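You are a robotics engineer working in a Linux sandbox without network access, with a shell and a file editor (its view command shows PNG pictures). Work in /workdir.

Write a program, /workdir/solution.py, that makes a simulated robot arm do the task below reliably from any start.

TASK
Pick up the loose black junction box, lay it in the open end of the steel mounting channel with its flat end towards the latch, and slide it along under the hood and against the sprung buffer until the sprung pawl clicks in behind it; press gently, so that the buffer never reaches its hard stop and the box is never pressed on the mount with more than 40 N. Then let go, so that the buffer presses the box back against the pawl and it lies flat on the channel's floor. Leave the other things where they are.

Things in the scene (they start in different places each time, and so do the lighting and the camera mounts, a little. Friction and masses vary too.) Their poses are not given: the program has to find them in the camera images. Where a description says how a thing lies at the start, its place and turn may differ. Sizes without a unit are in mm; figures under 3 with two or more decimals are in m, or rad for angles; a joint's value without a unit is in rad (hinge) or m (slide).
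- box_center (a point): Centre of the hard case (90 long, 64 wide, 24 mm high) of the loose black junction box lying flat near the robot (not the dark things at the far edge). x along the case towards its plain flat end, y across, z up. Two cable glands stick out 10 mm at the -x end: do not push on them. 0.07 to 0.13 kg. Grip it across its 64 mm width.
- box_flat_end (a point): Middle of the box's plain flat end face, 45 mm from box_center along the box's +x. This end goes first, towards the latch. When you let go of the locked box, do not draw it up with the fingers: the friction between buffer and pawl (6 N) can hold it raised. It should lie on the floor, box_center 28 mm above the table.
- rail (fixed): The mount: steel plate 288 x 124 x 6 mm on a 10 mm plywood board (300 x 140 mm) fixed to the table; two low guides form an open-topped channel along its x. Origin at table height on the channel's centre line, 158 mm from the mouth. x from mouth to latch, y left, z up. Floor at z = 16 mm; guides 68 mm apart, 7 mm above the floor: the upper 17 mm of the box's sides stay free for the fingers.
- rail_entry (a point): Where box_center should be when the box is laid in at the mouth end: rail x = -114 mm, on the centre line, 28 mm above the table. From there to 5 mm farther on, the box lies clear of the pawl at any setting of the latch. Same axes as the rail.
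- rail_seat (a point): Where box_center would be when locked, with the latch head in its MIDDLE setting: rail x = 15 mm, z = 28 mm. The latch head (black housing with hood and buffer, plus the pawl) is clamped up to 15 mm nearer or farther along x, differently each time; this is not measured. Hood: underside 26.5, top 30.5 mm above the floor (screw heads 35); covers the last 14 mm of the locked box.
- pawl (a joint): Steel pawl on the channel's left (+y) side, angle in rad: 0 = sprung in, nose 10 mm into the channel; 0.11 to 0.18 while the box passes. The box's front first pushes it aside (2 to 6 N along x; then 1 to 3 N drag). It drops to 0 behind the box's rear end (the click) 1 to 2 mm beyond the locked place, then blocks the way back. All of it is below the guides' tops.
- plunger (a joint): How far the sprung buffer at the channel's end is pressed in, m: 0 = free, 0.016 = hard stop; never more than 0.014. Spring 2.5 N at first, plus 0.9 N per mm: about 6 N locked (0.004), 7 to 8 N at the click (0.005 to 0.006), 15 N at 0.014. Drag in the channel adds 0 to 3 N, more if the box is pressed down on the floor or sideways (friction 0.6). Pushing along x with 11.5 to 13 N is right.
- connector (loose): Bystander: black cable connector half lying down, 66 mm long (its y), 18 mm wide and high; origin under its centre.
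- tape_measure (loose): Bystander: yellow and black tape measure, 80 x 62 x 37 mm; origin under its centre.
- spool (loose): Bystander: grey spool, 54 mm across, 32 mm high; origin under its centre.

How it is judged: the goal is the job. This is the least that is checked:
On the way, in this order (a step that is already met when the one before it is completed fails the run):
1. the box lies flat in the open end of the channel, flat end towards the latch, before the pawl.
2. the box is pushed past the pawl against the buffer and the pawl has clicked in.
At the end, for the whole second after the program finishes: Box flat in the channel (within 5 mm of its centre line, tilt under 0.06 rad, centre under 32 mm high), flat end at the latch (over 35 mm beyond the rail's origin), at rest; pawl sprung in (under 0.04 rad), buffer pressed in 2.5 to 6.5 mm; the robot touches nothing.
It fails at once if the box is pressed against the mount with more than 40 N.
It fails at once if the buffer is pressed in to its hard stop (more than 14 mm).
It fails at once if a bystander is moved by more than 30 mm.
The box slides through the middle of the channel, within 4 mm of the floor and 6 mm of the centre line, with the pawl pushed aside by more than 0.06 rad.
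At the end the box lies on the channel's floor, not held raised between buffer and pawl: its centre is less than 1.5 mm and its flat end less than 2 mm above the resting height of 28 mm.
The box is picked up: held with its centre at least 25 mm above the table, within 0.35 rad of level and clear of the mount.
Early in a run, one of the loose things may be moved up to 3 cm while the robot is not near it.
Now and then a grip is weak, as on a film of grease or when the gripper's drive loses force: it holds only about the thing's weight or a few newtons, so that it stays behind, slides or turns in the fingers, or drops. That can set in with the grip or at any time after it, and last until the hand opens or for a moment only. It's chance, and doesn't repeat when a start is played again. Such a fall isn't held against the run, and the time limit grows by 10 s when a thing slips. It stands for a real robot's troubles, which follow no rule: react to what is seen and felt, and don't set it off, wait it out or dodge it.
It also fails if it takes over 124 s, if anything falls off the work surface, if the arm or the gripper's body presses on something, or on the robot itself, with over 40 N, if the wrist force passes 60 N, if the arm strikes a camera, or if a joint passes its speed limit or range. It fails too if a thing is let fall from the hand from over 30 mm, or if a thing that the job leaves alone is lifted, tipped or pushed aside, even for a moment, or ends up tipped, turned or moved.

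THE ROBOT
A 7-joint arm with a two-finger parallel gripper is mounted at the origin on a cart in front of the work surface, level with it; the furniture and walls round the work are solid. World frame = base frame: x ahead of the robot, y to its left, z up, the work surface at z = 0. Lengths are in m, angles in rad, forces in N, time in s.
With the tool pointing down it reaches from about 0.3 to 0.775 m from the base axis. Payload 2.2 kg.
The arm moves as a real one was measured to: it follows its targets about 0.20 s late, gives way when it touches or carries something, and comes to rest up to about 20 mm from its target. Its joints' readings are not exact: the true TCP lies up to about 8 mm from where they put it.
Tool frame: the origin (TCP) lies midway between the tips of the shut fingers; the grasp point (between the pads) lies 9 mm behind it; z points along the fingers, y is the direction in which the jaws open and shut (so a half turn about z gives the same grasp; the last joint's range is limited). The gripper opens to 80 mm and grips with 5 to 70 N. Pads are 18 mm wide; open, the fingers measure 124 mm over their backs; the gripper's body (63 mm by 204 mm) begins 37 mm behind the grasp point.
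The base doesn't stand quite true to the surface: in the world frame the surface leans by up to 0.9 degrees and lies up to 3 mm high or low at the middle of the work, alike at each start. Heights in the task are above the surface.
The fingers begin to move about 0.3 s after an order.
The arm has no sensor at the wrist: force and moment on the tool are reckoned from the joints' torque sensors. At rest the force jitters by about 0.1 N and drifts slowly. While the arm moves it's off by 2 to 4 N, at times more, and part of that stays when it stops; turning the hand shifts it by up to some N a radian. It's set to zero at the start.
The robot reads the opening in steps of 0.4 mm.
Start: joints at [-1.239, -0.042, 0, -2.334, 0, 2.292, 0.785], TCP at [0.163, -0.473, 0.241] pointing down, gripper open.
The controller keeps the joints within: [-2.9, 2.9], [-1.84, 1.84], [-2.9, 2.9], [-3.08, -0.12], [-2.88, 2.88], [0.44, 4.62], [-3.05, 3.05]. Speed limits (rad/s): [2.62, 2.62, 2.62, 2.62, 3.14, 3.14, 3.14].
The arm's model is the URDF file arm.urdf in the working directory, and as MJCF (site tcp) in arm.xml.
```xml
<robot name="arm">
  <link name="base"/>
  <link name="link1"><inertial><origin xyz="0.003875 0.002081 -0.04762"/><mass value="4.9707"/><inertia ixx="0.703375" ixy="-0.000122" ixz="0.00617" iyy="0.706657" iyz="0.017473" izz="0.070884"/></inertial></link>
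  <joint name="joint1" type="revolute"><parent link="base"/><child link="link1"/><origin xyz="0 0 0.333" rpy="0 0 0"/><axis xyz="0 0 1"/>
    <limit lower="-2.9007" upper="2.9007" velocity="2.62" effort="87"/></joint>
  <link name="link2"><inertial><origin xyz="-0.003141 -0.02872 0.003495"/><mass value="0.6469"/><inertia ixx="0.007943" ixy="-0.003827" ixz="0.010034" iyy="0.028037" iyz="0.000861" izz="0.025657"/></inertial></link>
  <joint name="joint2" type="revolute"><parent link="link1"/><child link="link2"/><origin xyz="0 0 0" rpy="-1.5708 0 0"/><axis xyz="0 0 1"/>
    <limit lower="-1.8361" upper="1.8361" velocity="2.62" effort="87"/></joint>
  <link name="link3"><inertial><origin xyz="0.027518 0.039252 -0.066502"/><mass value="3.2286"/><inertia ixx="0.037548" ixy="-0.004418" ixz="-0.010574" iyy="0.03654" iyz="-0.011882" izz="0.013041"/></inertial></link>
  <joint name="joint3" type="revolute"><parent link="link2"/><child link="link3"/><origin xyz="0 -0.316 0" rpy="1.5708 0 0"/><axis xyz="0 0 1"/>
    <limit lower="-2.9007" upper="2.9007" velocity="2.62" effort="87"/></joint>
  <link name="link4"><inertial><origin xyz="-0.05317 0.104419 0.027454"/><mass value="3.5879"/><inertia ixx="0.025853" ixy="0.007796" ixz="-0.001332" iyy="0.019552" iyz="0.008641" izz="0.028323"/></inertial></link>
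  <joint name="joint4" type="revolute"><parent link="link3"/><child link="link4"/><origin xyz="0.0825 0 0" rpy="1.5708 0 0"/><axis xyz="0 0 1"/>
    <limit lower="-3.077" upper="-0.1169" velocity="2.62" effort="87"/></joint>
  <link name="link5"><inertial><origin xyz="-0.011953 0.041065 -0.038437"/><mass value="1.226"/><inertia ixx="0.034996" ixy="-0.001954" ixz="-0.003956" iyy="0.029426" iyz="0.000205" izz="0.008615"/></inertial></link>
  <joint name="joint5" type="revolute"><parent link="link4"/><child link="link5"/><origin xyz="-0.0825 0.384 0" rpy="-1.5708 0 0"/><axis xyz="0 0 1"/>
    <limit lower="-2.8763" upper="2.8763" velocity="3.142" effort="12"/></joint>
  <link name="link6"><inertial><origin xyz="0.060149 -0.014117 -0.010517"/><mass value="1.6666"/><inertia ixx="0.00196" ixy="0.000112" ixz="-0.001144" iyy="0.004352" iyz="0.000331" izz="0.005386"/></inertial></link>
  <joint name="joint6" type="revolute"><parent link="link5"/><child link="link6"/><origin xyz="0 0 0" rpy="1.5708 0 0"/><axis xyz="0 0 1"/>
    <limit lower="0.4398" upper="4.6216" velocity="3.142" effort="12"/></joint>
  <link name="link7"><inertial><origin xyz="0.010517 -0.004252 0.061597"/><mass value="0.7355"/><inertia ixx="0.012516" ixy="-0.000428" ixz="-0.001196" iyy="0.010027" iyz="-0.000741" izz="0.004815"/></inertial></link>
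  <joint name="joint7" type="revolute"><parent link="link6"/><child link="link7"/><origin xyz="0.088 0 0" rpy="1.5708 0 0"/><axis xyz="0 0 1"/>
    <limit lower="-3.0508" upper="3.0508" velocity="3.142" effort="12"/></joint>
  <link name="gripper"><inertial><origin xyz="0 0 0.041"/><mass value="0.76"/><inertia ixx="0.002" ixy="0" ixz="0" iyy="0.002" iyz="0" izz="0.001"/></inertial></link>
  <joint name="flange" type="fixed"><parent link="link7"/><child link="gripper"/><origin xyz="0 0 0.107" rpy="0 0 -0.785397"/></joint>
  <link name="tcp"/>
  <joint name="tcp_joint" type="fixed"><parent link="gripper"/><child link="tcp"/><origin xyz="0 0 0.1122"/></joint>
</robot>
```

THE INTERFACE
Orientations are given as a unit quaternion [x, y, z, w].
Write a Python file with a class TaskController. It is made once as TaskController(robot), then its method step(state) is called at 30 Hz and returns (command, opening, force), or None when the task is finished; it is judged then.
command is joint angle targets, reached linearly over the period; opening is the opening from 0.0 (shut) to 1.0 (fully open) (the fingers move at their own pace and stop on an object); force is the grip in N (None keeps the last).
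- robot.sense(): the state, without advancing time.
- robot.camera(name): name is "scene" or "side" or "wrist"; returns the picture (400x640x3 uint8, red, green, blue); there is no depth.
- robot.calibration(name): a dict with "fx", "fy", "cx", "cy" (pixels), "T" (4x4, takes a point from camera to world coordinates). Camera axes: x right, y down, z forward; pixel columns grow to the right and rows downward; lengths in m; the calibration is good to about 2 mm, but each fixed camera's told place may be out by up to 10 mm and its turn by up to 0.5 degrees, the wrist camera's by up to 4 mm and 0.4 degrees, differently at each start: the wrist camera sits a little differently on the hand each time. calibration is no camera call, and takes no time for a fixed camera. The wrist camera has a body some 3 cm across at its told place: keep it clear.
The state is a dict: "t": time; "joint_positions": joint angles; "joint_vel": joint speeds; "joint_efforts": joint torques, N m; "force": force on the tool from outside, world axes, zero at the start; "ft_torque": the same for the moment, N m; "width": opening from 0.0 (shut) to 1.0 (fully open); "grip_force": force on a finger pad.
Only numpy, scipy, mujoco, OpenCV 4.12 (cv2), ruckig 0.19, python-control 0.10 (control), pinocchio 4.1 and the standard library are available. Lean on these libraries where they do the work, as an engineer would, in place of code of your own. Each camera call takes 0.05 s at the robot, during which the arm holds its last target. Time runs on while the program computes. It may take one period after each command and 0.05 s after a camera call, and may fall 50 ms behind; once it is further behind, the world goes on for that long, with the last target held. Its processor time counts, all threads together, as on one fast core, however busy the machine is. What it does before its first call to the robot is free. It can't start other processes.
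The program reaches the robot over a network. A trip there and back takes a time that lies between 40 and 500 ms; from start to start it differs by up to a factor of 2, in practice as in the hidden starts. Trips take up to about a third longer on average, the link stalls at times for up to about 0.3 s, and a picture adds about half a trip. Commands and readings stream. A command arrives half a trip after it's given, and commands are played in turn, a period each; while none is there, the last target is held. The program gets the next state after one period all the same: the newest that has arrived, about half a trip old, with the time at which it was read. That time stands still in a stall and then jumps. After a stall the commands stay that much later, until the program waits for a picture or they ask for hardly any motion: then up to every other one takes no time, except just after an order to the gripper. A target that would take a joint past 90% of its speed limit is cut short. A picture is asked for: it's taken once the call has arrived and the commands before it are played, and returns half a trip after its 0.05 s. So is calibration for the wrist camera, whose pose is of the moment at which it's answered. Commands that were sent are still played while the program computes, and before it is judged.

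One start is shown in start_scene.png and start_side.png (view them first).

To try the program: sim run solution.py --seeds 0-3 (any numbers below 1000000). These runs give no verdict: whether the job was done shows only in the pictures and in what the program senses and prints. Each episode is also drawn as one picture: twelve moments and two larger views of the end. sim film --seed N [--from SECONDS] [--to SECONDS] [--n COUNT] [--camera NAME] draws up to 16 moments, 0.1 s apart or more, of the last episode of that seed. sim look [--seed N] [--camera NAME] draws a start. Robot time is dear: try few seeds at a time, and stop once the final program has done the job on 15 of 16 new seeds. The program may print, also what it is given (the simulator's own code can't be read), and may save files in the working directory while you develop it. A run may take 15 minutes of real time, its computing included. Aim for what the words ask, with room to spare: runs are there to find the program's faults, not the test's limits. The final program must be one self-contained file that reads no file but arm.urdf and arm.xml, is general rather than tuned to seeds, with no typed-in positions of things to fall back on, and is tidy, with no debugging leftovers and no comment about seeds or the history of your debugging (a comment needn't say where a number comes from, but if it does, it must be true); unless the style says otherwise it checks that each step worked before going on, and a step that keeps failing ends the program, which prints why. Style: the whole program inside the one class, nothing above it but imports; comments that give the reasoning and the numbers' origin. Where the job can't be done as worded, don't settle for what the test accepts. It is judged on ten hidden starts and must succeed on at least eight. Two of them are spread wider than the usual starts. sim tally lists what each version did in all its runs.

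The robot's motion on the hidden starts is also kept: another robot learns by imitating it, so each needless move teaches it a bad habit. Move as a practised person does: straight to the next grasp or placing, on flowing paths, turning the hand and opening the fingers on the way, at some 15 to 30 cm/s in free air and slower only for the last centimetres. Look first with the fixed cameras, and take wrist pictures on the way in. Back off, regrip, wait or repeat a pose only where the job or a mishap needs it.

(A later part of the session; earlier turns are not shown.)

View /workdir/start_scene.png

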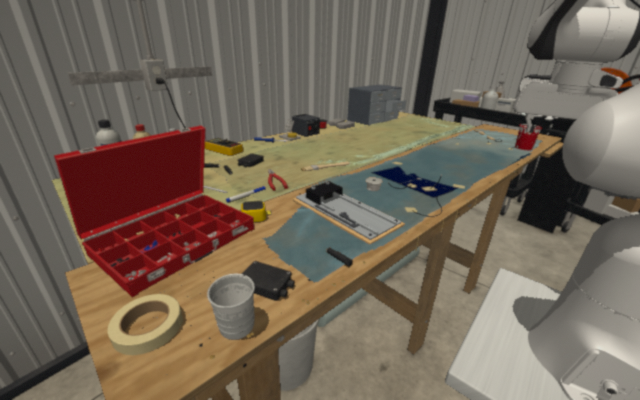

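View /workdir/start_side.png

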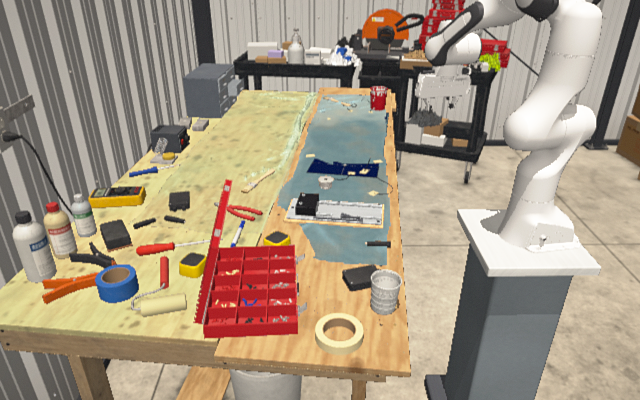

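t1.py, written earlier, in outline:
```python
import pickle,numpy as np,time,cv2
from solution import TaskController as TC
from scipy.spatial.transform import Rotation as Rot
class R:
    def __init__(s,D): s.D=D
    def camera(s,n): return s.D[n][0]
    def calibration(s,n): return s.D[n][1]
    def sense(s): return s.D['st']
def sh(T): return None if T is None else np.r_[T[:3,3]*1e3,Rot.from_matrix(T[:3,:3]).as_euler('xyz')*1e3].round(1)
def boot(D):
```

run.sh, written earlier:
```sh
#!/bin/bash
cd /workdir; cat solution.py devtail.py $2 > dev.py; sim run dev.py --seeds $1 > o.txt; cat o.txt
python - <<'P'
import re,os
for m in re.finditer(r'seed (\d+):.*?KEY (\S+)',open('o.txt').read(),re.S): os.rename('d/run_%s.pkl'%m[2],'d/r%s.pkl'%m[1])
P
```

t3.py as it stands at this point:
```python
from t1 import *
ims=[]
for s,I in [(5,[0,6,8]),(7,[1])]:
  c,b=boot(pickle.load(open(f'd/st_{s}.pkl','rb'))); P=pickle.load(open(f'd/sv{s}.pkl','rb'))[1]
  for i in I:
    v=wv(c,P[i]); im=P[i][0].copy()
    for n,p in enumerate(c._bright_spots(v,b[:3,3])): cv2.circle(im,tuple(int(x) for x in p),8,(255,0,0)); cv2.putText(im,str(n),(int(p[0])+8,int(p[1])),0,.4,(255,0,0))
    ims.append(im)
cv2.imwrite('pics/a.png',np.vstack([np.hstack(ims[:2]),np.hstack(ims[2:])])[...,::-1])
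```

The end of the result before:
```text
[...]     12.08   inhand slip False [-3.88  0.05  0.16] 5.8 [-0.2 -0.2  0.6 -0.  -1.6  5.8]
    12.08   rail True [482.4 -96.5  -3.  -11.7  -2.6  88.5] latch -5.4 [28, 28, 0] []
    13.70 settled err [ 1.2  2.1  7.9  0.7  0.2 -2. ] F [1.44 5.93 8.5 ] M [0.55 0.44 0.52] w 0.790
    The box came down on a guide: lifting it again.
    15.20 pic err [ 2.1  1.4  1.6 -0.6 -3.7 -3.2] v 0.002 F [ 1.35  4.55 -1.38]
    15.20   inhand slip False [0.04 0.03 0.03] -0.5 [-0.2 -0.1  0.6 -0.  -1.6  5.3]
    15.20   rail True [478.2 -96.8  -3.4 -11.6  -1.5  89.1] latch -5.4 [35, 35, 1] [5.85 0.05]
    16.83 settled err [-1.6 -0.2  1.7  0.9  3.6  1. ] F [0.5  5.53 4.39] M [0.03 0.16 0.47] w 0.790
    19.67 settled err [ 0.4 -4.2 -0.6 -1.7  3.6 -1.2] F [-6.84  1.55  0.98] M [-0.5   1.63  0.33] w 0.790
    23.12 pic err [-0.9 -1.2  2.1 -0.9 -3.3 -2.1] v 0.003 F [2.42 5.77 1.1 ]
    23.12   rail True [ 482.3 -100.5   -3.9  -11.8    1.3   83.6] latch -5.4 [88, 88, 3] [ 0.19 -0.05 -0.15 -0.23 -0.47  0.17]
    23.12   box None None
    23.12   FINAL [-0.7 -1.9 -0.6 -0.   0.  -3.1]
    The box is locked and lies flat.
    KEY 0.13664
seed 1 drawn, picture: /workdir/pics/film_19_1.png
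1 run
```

```bash
cd /workdir; mv d/st_0.pkl d/x; mv d/st_1.pkl d/st_0.pkl; mv d/x d/st_1.pkl; cat > show.py <<'E'
import pickle,sys,numpy as np,cv2
ims=[]
for a in sys.argv[1:]:
    s,*I=a.split(':'); V=pickle.load(open(f'd/r{s}.pkl','rb'))['views']
    for i in ([int(x) for x in I[0].split(',')] if I else range(len(V))):
        im=V[i]['image'].copy(); cv2.putText(im,f'{s}:{i}',(5,15),0,.5,(255,0,0)); ims.append(im)
n=3 if len(ims)>4 else 2
ims+=[ims[0]*0]*(-len(ims)%n)
cv2.imwrite('pics/a.png',np.vstack([np.hstack(ims[i:i+n]) for i in range(0,len(ims),n)])[...,::-1])
E
python show.py 1
cat > caltail.py <<'E'
_Dev=TaskController
class TaskController(_Dev):
    def _job(s):
        s._take_over_arm(); s._first_look(); yield from s._look_at_rail(); R=s.rail.copy()
        for p in [(-.04,0,.13),(-.04,.03,.13),(-.04,0,.13),(-.04,-.03,.13),(-.04,0,.13),(-.07,0,.13),(-.04,0,.13),(-.04,0,.08),(-.09,0,.05),(-.04,0,.13),(-.04,0,.13,.6),(-.04,0,.13,-.6),(-.04,0,.13,0,.25),(-.1,0,.13,0,-.2),(-.03,.1,.2)]:
            yield from s._move(R@s._pose(*p)); v=yield from s._wrist_view(); s.rail=R.copy()
        s.opening=0.
        yield from s._move(R@s._pose(-.08,0,.04))
        yield from s._move(R@s._pose(-.08,0,.015),speed=.03,push=lambda d:np.array([0,0,-4.*d])); yield from s._settle(); v=yield from s._wrist_view()
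E
./run.sh 1-2 caltail.py | cut -c1-120; mv d/r1.pkl d/cal1.pkl; mv d/r2.pkl d/cal2.pkl
```

View /workdir/pics/a.png

```text
seed 1: ran (33.21 s, 0.17 s of it while the program computed)
  peaks (forces smoothed over 0.04 s; joint_speed as a share of its limit): {'wrist_N': 14.41, 'joint_speed': 0.48}
  printed:
    0.00 rough [580.  -85.  130.9] [515. 195.   0.] [0.45 0.32] [0.35 0.89 0.68] mount [76.9   9.68 87.83] trip 0.28
    4.95 pic err [ 2.1  1.2 -0.3 -0.9  0.9  2.7] v 0.002 F [0.86 4.77 0.84]
    4.95   rail True [ 482.8 -103.3   -3.9  -13.2    0.1   80.5] latch -5.4 [103, 103, 3] [ 0.16  0.03 -0.1  -0.06 -0.11
    6.62 pic err [-1.2  0.3 -2.   0.6  0.5 -1. ] v 0.002 F [1.21 5.57 0.05]
    7.92 pic err [ 0.7  1.6  2.4 -1.4 -2.2  1.4] v 0.002 F [2.46 4.16 0.14]
    9.18 pic err [-0.5 -5.  -0.2  1.2  1.4 -3.4] v 0.004 F [1.49 5.1  0.08]
    10.45 pic err [ 0.8  1.5  0.2  1.2 -0.4  2.2] v 0.002 F [2.84 5.3  0.51]
    11.76 pic err [ 0.2  3.7 -0.2 -1.8 -1.5  1.8] v 0.003 F [ 2.66  4.44 -0.45]
    13.06 pic err [-2.8 -4.2  0.4 -0.2 -0.8 -4.3] v 0.002 F [1.82 5.   0.11]
    14.38 pic err [ 3.7  1.5 -0.7  0.9  2.2  1.6] v 0.003 F [0.72 5.33 0.38]
    15.79 pic err [-2.1  0.9 -1.7  0.3  0.4  1.1] v 0.003 F [ 1.09  4.86 -0.05]
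    17.26 pic err [-0.1 -0.8  1.5 -1.5 -3.5  0.1] v 0.002 F [1.42 6.13 0.34]
    18.91 pic err [ 2.4 -0.7  2.2  0.2 -0.7 -1. ] v 0.002 F [ 1.76  4.61 -0.95]
    20.62 pic err [-0.8  1.6 -2.1  0.5 -0.4  7.3] v 0.002 F [ 0.72  6.22 -0.72]
    22.73 pic err [  0.4   0.4   0.7  -1.2  -0.5 -10.8] v 0.003 F [1.23 3.53 0.16]
    24.52 pic err [ 0.6  0.9 -0.3 -0.4  1.  11.5] v 0.002 F [ 1.3   5.66 -0.32]
    26.25 pic err [-4.4 -2.4  0.2 -2.5 -2.1 -5.3] v 0.003 F [ 1.46  5.37 -0.13]
    28.12 pic err [ 2.9  2.4  0.5 -2.1  2.9  1.7] v 0.005 F [ 2.26  5.15 -0.65]
    31.23 settled err [-1.3  0.1  6.2  0.9  3.   1.4] F [-1.85  5.7  10.  ] M [0.42 0.9  0.45] w 0.005
    31.78 pic err [-1.3  0.1  6.2  0.9  2.9  1.5] v 0.002 F [-2.76  5.44 10.33]
    KEY 0.13664
seed 2: ran (33.34 s, 0.16 s of it while the program computed)
  peaks (forces smoothed over 0.04 s; joint_speed as a share of its limit): {'wrist_N': 14.42, 'joint_speed': 0.49}
  printed:
    0.00 rough [ 600.   -60.  -261.8] [ 525.   200.  -523.6] [0.46 0.32] [0.39 0.74 0.59] mount [78.23 12.44 88.61] trip
    4.92 pic err [ 1.3  1.9 -0.3 -1.   0.5  2.2] v 0.002 F [0.69 0.8  0.6 ]
    4.92   rail True [ 505.8  -62.9   -3.6   -8.1   -5.5 -267.5] latch 3.0 [101, 103, 3] [-0.1   0.58  0.08 -0.01  0.03 
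    6.57 pic err [-1.3 -0.9 -2.  -0.3  0.5 -0.1] v 0.001 F [ 0.23 -0.32 -0.24]
    7.82 pic err [ 0.4  2.4  2.3 -0.7 -0.1  1. ] v 0.003 F [-0.77  0.33 -1.  ]
    9.11 pic err [ 0.8 -4.9 -0.3  1.2 -2.2 -3.7] v 0.002 F [ 1.12  1.23 -0.44]
    10.42 pic err [-0.2  1.7  0.1 -0.3 -0.2  4.4] v 0.002 F [ 0.43  0.37 -0.94]
    11.72 pic err [-0.3  3.2  0.3 -0.9  1.5 -0.8] v 0.002 F [-0.42 -0.79 -0.08]
    13.00 pic err [-1.3 -0.8  0.1  0.2 -2.  -0.4] v 0.002 F [ 0.03 -0.44  0.48]
    14.29 pic err [ 2.9 -2.3 -0.3  0.6  2.  -2.8] v 0.002 F [-0.53  1.3  -1.11]
    15.78 pic err [-2.7  2.2 -2.3 -0.4  1.5  4.2] v 0.002 F [0.16 1.33 1.19]
    17.29 pic err [ 0.3 -0.3  1.8  0.5 -4.   0.1] v 0.002 F [-0.09  0.54 -1.35]
    18.93 pic err [ 2.7 -1.   2.2  0.6 -0.7 -3.2] v 0.003 F [ 0.09  1.3  -1.12]
    20.66 pic err [-0.8  2.1 -2.1  0.2  0.3  9.4] v 0.003 F [-0.16  0.43 -0.61]
    22.78 pic err [  0.2   0.5   0.6  -0.1  -0.4 -12.1] v 0.001 F [-0.46 -2.14 -1.08]
    24.56 pic err [ 0.2  0.4 -0.2 -1.   0.9 13.4] v 0.002 F [ 0.43 -0.7  -0.13]
    26.27 pic err [-3.5 -0.3 -0.4  1.  -3.  -6.2] v 0.002 F [ 0.97  0.17 -0.18]
    28.11 pic err [ 2.8  0.4  0.8  1.3  2.9 -0.8] v 0.002 F [-0.33  0.1  -0.73]
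    31.34 settled err [-1.5 -0.1  5.9 -0.5  3.2  1.5] F [-3.76 -0.76  9.68] M [0.2  0.87 0.03] w 0.005
    31.92 pic err [-1.5 -0.1  5.9 -0.5  3.2  1.5] v 0.002 F [-3.76  0.76  9.53]
    KEY 0.11286
seed 1 drawn, picture: /workdir/pics/film_21_1.png
seed 2 drawn, picture: /workdir/pics/film_21_2.png
2 run
```

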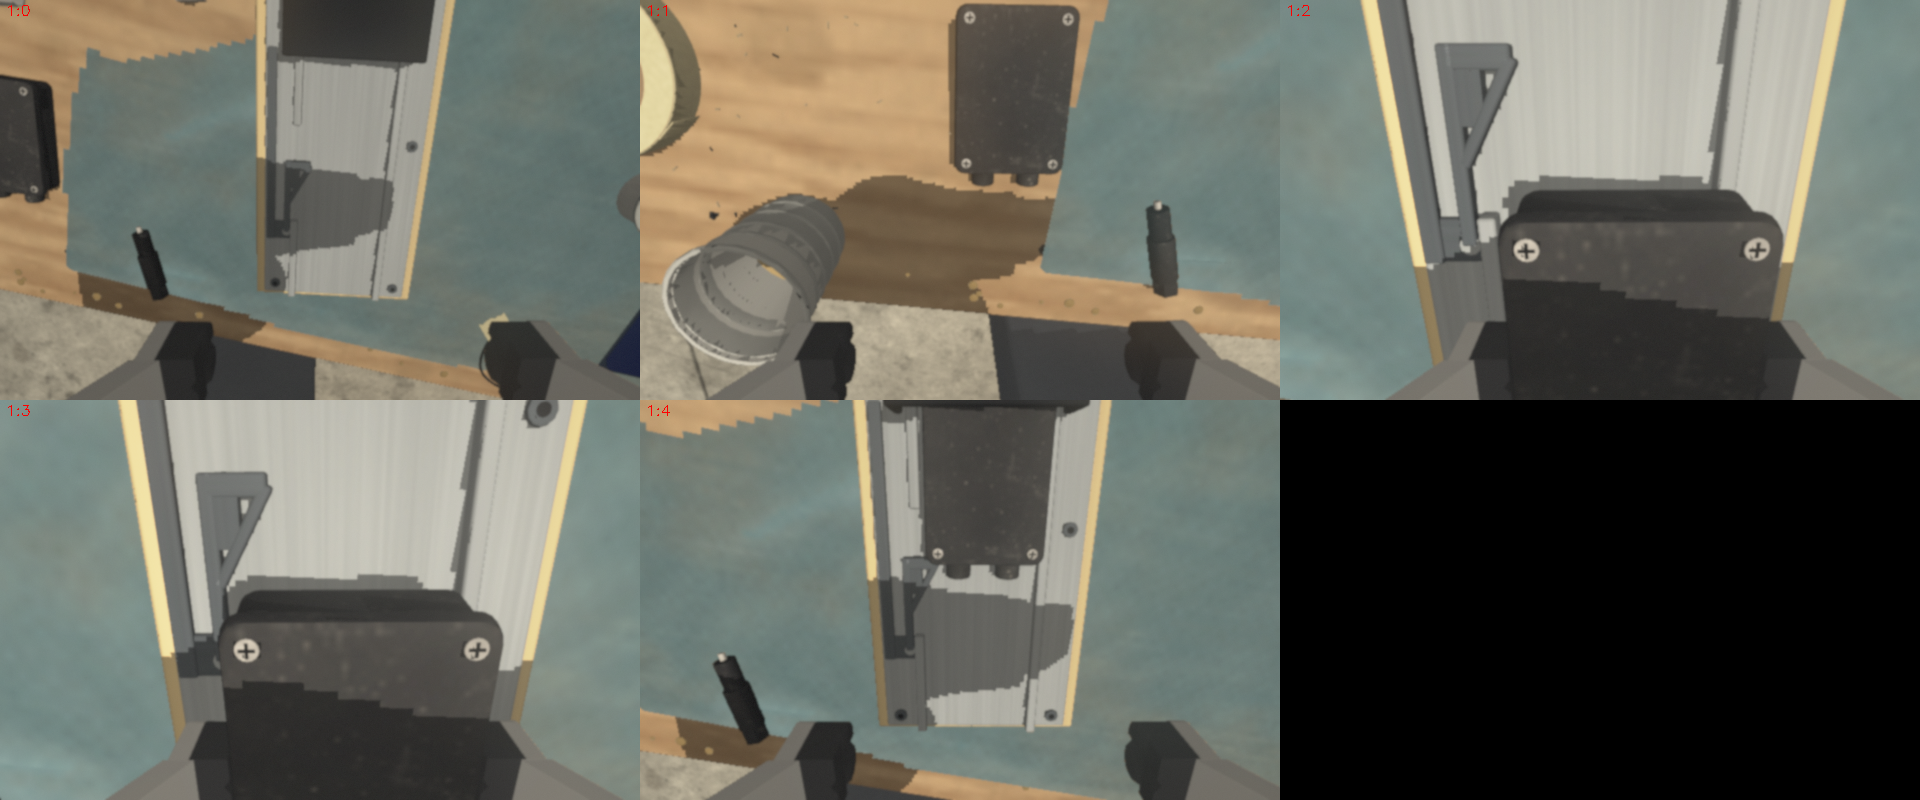

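```bash
cd /workdir; cat > ba.py <<'E'
from t1 import *
from scipy.optimize import least_squares
np.set_printoptions(precision=1)
def load(fn):
    D=pickle.load(open(fn,'rb')); r=D['raw']; c,b=boot({'st':r['st'],**{n:(r[n],r['cal'+n]) for n in ('scene','side','wrist')}}); return D,c,b
if __name__=='__main__':
  out=[]
  for fn in ('d/cal1.pkl','d/cal2.pkl'):
    D,c,b=load(fn); O=[]; q=np.array([l[0]['joint_positions'] for l in D['log']]); t=np.array([l[0]['t'] for l in D['log']])
    for i,V in enumerate(D['views']):
        v=wv(c,(V['image'],0,V['state'])); ok=c._fit_rail(v,first=i==0); ok=c._fit_rail(v); n=c.dbg[2]; ok=c._fit_rail(v);ok=c._fit_rail(v)
        bl=np.zeros(7); 
        for j in range(1,np.searchsorted(t,V['state']['t'])+1): bl=np.clip(bl+(q[min(j,len(q)-1)]-q[j-1])/.001,-1,1)
        print(i,ok,c.dbg[:3],sh(c.rail@c._pose(-.08,0,0)),sh(c._inv(c.rail)@c.pose),bl)
        O.append((V['state']['joint_positions'],c._inv(v['pose'])@c.rail@c._pose(-.08,0,0),n,bl))
    out.append((O,c.mount,c.rail@c._pose(-.08,0,0),c._inv(c._kinematics(D['raw']['st']['joint_positions'])[0])@c.wrist['T']))
  pickle.dump(out,open('d/ba.pkl','wb'))
E
OMP_NUM_THREADS=1 python ba.py | sed 's/np.int64//'
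```

```text
0 True [(88), 88, 3] [ 515.7 -100.6   -3.9  -13.7    0.1   80.6] [-37.6   7.4 223.7  12.8   0.1  53. ] [ 1.  1. -0.  1. -1. -1.  1.]
1 True [(76), 76, 3] [514.9 -97.4  -4.1 -11.9   2.1  83.9] [-40.9  -3.  128.3  -0.7  -1.6  -4.4] [-1.  1. -0. -1. -1.  1.  1.]
2 True [(76), 76, 3] [515.5 -97.1  -3.5 -10.9  -1.6  84.5] [-38.9  28.2 131.8  -3.7  -0.5  -2.5] [ 1.  -1.  -0.7 -1.  -1.   1.   1. ]
3 True [(60), 60, 3] [514.8 -97.5  -4.5 -10.9  -2.5  85.1] [-39.6  -8.  130.3  -1.1   4.   -8. ] [-1.  1.  0.  1.  1. -1. -1.]
4 True [(60), 60, 2] [514.3 -97.8  -4.7 -11.6   3.   84.1] [-38.5 -31.3 131.1  -0.4  -3.2  -1.4] [-1.   1.   0.6  1.   1.  -1.  -1. ]
5 True [(74), 75, 3] [515.  -97.4  -4.  -10.4   1.5  83.9] [-39.5   0.6 129.9  -4.6  -2.9  -1.7] [ 1. -1.  0. -1. -1.  1.  1.]
6 True [(64), 64, 3] [514.9 -97.   -4.1  -8.2  -1.1  85.2] [-72.1  -7.3 130.6  -5.2   0.4  -9. ] [-1.  -1.   0.1 -1.   0.3  1.  -1. ]
7 True [(75), 75, 3] [514.8 -97.5  -4.1 -10.4   1.7  83.8] [-35.9  -1.5 129.6  -1.9   0.7  -1.8] [ 1.  1.  0.  1.  1. -1.  1.]
8 True [(42), 42, 1] [514.4 -96.2  -4.3  -2.2  -3.1  86.6] [-40.9  -3.   78.6 -10.6   3.6  -5.1] [-1.  1.  0. -1. -1.  1.  1.]
9 True [(39), 39, 1] [514.6 -94.7  -3.4   7.   -2.1  87.3] [-89.4  -5.7  51.1 -21.6  -1.4  -6.6] [-1. -1.  0. -1. -1.  1. -1.]
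10 True [(75), 75, 3] [514.9 -97.6  -4.1  -9.5   1.8  83.5] [-37.2  -3.5 132.5  -3.5  -2.4  -4.1] [ 1. -1.  0.  1.  1. -1.  1.]
11 True [(88), 88, 3] [515.  -97.5  -3.9 -16.7   0.7  84.1] [-41.1  -2.9 127.9   3.1  -2.8 603.7] [ 1. -1.  0. -1.  1.  1. -1.]
12 True [(66), 66, 3] [515.3 -97.5  -4.3 -11.   -1.4  84.8] [ -39.    -3.   131.    -3.9   -0.6 -615.1] [ 1. -1.  0.  1. -1. -1.  1.]
13 True [(88), 88, 3] [514.9 -99.8  -4.4 -12.3   3.7  82.5] [-39.3  -0.  130.2   1.6 247.4   9.6] [ 1.  1.  0.  1. -1. -1. -1.]
14 True [(84), 84, 2] [515.7 -94.8  -3.  -10.1   1.6  85.8] [-105.    -7.7  128.4   -4.6 -203.5  -10.1] [-1.  -1.   0.5 -1.   1.   1.  -1. ]
15 True [(82), 85, 2] [517.  -99.5  -3.6 -13.1   2.3  78.6] [-29.1 101.5 200.3  -2.2   0.7   3.5] [ 1.   1.   0.4  1.  -1.  -1.   1. ]
16 True [(41), 41, 1] [514.  -94.4  -3.6   9.1  -1.8  87.9] [-80.1  -5.7  21.2 -21.3   4.7  -6. ] [-1.   1.   0.4  1.  -1.   1.   1. ]
0 True [(88), 88, 3] [ 537.6  -71.6   -3.5   -8.6   -5.8 -267.3] [-45.3  27.6 223.2   7.7   6.3   7.8] [ 1.  1. -0.  1. -1. -1.  1.]
1 True [(76), 76, 3] [ 536.1  -68.2   -4.7   -8.4   -7.4 -262.9] [-38.7  -4.  129.2   0.    2.4  -4.6] [-1.  1. -0. -1. -1.  1. -1.]
2 True [(76), 76, 3] [ 536.8  -68.1   -3.8   -6.5   -8.8 -264. ] [-37.4  29.3 132.4  -2.4   3.3  -2.5] [ 1.   1.  -0.5  1.  -1.  -1.   1. ]
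3 True [(75), 75, 2] [ 535.9  -68.2   -4.6   -3.1   -2.5 -264.2] [-37.1  -7.2 131.   -3.8  -5.1  -7. ] [-1.  -1.   0.1 -1.   1.   1.  -1. ]
4 True [(60), 60, 2] [ 535.4  -68.4   -5.2   -1.8    1.1 -263.4] [-38.2 -30.2 132.3  -6.6  -6.8   0.3] [-1. -1.  1. -1. -1.  1. -1.]
5 True [(76), 76, 3] [ 536.1  -68.2   -4.4   -5.3   -5.1 -264.4] [-38.1   0.5 131.3  -3.7   1.2  -3.9] [ 1.  1.  0.  1. -1. -1.  1.]
6 True [(83), 83, 3] [ 536.4  -67.7   -4.2   -5.4   -7.7 -263.6] [-68.8  -3.9 130.8  -2.5   0.2  -4.2] [ 1. -1.  0. -1. -1.  1.  1.]
7 True [(75), 75, 3] [ 536.   -68.3   -4.8   -6.8   -7.5 -263. ] [-34.5  -5.1 131.   -0.8   4.   -7.2] [-1.  1.  0.  1.  1. -1. -1.]
8 True [(42), 42, 1] [ 535.3  -66.6   -4.4    1.4   -5.  -262.6] [-39.2  -1.5  78.7  -9.9   1.1  -0.7] [ 1.   1.   0.  -0.4 -1.   1.   1. ]
9 True [(39), 39, 1] [ 535.4  -65.2   -3.7    6.7   -6.6 -260. ] [-85.9  -5.1  52.1 -14.4  -3.   -7.2] [ 1. -1.  0. -1. -1.  1.  1.]
10 True [(75), 75, 3] [ 536.   -68.4   -4.7   -0.2   -7.3 -263.3] [-34.7  -2.8 133.4  -7.3   1.1  -7.4] [-1. -1.  0.  1.  1. -1. -1.]
11 True [(88), 88, 3] [ 537.   -68.2   -4.1   -7.8   -7.1 -264.3] [-40.1  -1.9 128.4   0.9   1.8 606.2] [ 1. -1.  0. -1.  0.  1. -1.]
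12 True [(66), 66, 3] [ 535.7  -67.9   -5.1   -0.3   -5.  -263.2] [ -36.8   -1.9  132.4   -6.2   -5.3 -616.3] [-1.  -1.   0.   1.  -0.5 -1.   1. ]
13 True [(88), 88, 3] [ 534.4  -70.8   -5.1  -12.    -5.4 -264.4] [-36.6  -0.2 131.5   6.5 250.7  11.8] [ 1.   1.   0.1  1.  -1.  -1.  -1. ]
14 True [(83), 83, 2] [ 537.3  -64.3   -2.8    1.4   -4.7 -261.1] [-101.3   -5.9  128.3   -7.5 -203.9  -10.7] [-1.  -1.   0.1 -1.  -1.   1.   1. ]
15 True [(85), 86, 2] [ 537.6  -70.8   -3.8   -8.7   -6.8 -269. ] [-26.9  99.6 201.1   1.9   4.2   0.7] [ 1.  1.  0.  1.  1. -1.  1.]
16 True [(43), 43, 1] [ 535.1  -64.6   -3.8    2.7   -6.1 -259.5] [-77.3  -5.9  21.3 -11.3   3.8  -6.5] [-1.   1.  -0.   1.  -1.   1.  -0.1]
```

```bash
cd /workdir; cat > ba2.py <<'E'
from t1 import *
from scipy.optimize import least_squares
np.set_printoptions(precision=1)
out=pickle.load(open('d/ba.pkl','rb')); c=TC(None)
def res(x,S,pr=.02):
    r=[x[:7]/pr]
    for k,s in enumerate(S):
        O,M,W,M0=out[s]; a=x[7+12*k:19+12*k]; m=c._shifted(M,a[:6]); w=c._shifted(W,a[6:]); r.append(a[:6]/np.repeat([.004,.007],3))
        for q,T,n,bl in O:
            E=c._inv(w)@c._kinematics(q+x[:7])[0]@m@T; r.append(np.r_[E[:3,3]/.0003,Rot.from_matrix(E[:3,:3]).as_rotvec()/[.01,.003,.001]])
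    return np.concatenate(r)
for S in ([0],[1],[0,1]):
    f=least_squares(res,np.zeros(7+12*len(S)),args=(S,),x_scale=.01,loss='soft_l1'); x=f.x; sd=np.sqrt(np.diag(np.linalg.inv(f.jac.T@f.jac)))
    print('off',x[:7]*1e3,'sd',sd[:7]*1e3,'cost',f.cost)
    for k,s in enumerate(S):
        a=x[7+12*k:19+12*k]; print(' mount',out[s][1][:3,3]*1e3,'->',c._shifted(out[s][1],a[:6])[:3,3]*1e3,'rot',a[3:6]*1e3,'sd',sd[7+12*k:13+12*k]*1e3,'rail',sh(c._shifted(out[s][2],a[6:])),'told',out[s][3][:3,3]*1e3)
        q=out[s][0][9][0]; print('  tcp shift',sh(c._inv(c._kinematics(q)[0])@c._kinematics(q+x[:7])[0]))
    if len(S)==1: print(f.fun[13:].reshape(-1,6).T*np.array([.3,.3,.3,10,3,1])[:,None])
E
OMP_NUM_THREADS=1 python ba2.py
```

```text
off [  0.   -4.4   1.    1.9  24.2 -12.3 -11.6] sd [20.   8.2  5.3  3.6  1.5  3.   7.5] cost 17.554624061557064
 mount [76.9  9.7 87.8] -> [77.4 10.3 89.6] rot [-1.8  3.7  0. ] sd [0.8 0.9 1.5 3.  3.  6.4] rail [514.2 -93.4   0.1   2.7   4.4  78.7] told [76.5 10.8 91.5]
  tcp shift [-0.2  0.7  1.8 10.7  3.4 -9.8]
[[ 0.  -0.1  0.1 -0.1 -0.3 -0.  -0.  -0.2 -0.2  0.3 -0.1  0.1  0.1  0.2  0.5 -0.  -0.1]
 [-0.1  0.1  0.3  0.  -0.1  0.1 -0.1  0.1  0.  -0.1  0.1  0.  -0.   0.1  0.1 -0.2 -0.2]
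 [ 0.2  0.   0.3 -0.3 -0.2  0.1 -0.2  0.1 -0.2  0.2  0.1  0.1 -0.1  0.   0.1 -0.7  0.1]
 [-0.7 -2.5 -1.8 -1.4 -1.8 -1.   0.4 -0.8  5.1 11.5  0.1 -7.8  0.2  2.  -5.  -1.6 12.8]
 [-1.4  1.7 -1.2 -3.1  1.7  1.2 -1.6  1.3 -3.  -1.5  1.3 -2.  -0.1  3.1  1.1  4.6 -0.9]
 [ 0.1 -0.4  0.2  0.9  0.1 -0.3  0.5 -0.3  0.9  0.1 -0.5 -0.2  0.6 -0.  -0.6 -3.1  0.3]]
off [  0.   -8.6   6.   -0.8  24.7 -13.7 -15.4] sd [20.   9.1  5.5  4.3  1.4  3.2  7.8] cost 18.697262033050176
 mount [78.2 12.4 88.6] -> [78.6 13.5 93.8] rot [-1.  -0.7 -1.6] sd [0.8 0.9 1.1 3.1 3.  6.6] rail [ 535.2  -59.5    4.6   13.2    3.3 -260.9] told [76.5 10.8 91.5]
  tcp shift [-1.5  3.6  3.1 11.6  7.7 -1.7]
[[ 0.3  0.   0.3 -0.2 -0.4 -0.   0.2 -0.  -0.3  0.1 -0.1  0.2  0.2 -0.1 -0.  -0.2  0.2]
 [-0.1  0.   0.3  0.1 -0.2  0.1  0.  -0.   0.  -0.1 -0.   0.1 -0.   0.   0.1 -0.2 -0.1]
 [ 0.5 -0.1  0.2  0.1 -0.2  0.1 -0.2 -0.2  0.1  0.  -0.1  0.5 -0.6  0.1  0.1 -0.7  0.1]
 [-1.8 -4.1 -2.2  1.4  2.8 -0.9 -2.4 -2.1  4.2  6.3  4.5 -4.3  4.6 -0.2 -4.  -2.5  2. ]
 [ 1.2 -1.6 -2.1  3.1  6.1  0.9 -2.  -1.7  0.7 -1.2 -1.5 -0.7 -0.1  0.7  0.4  2.5 -0.8]
 [ 0.3  0.7 -0.1 -0.5  0.3 -0.6 -0.4  0.7 -0.7  0.4  0.6 -0.7  0.6  0.6 -0.5 -1.8  0.3]]
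off [  0.   -6.8   4.1   1.   24.6 -13.6 -14.7] sd [20.   6.4  3.8  2.8  1.   2.1  5.6] cost 35.84439828218895
 mount [76.9  9.7 87.8] -> [77.2 10.2 89.7] rot [-0.5  3.4  1.7] sd [0.7 0.8 1.5 2.4 2.4 5.2] rail [514.3 -91.5   0.9   3.6   2.8  82.4] told [76.5 10.8 91.5]
  tcp shift [ 0.1  2.4  2.6 12.   2.9 -4.4]
 mount [78.2 12.4 88.6] -> [78.6 13.5 94. ] rot [-1.3 -0.3 -1.9] sd [0.7 0.8 1.  2.5 2.4 5.2] rail [ 535.5  -60.8    4.5   12.3    3.5 -263. ] told [76.5 10.8 91.5]
  tcp shift [-0.9  2.5  2.7 10.7  7.6 -4.1]
```

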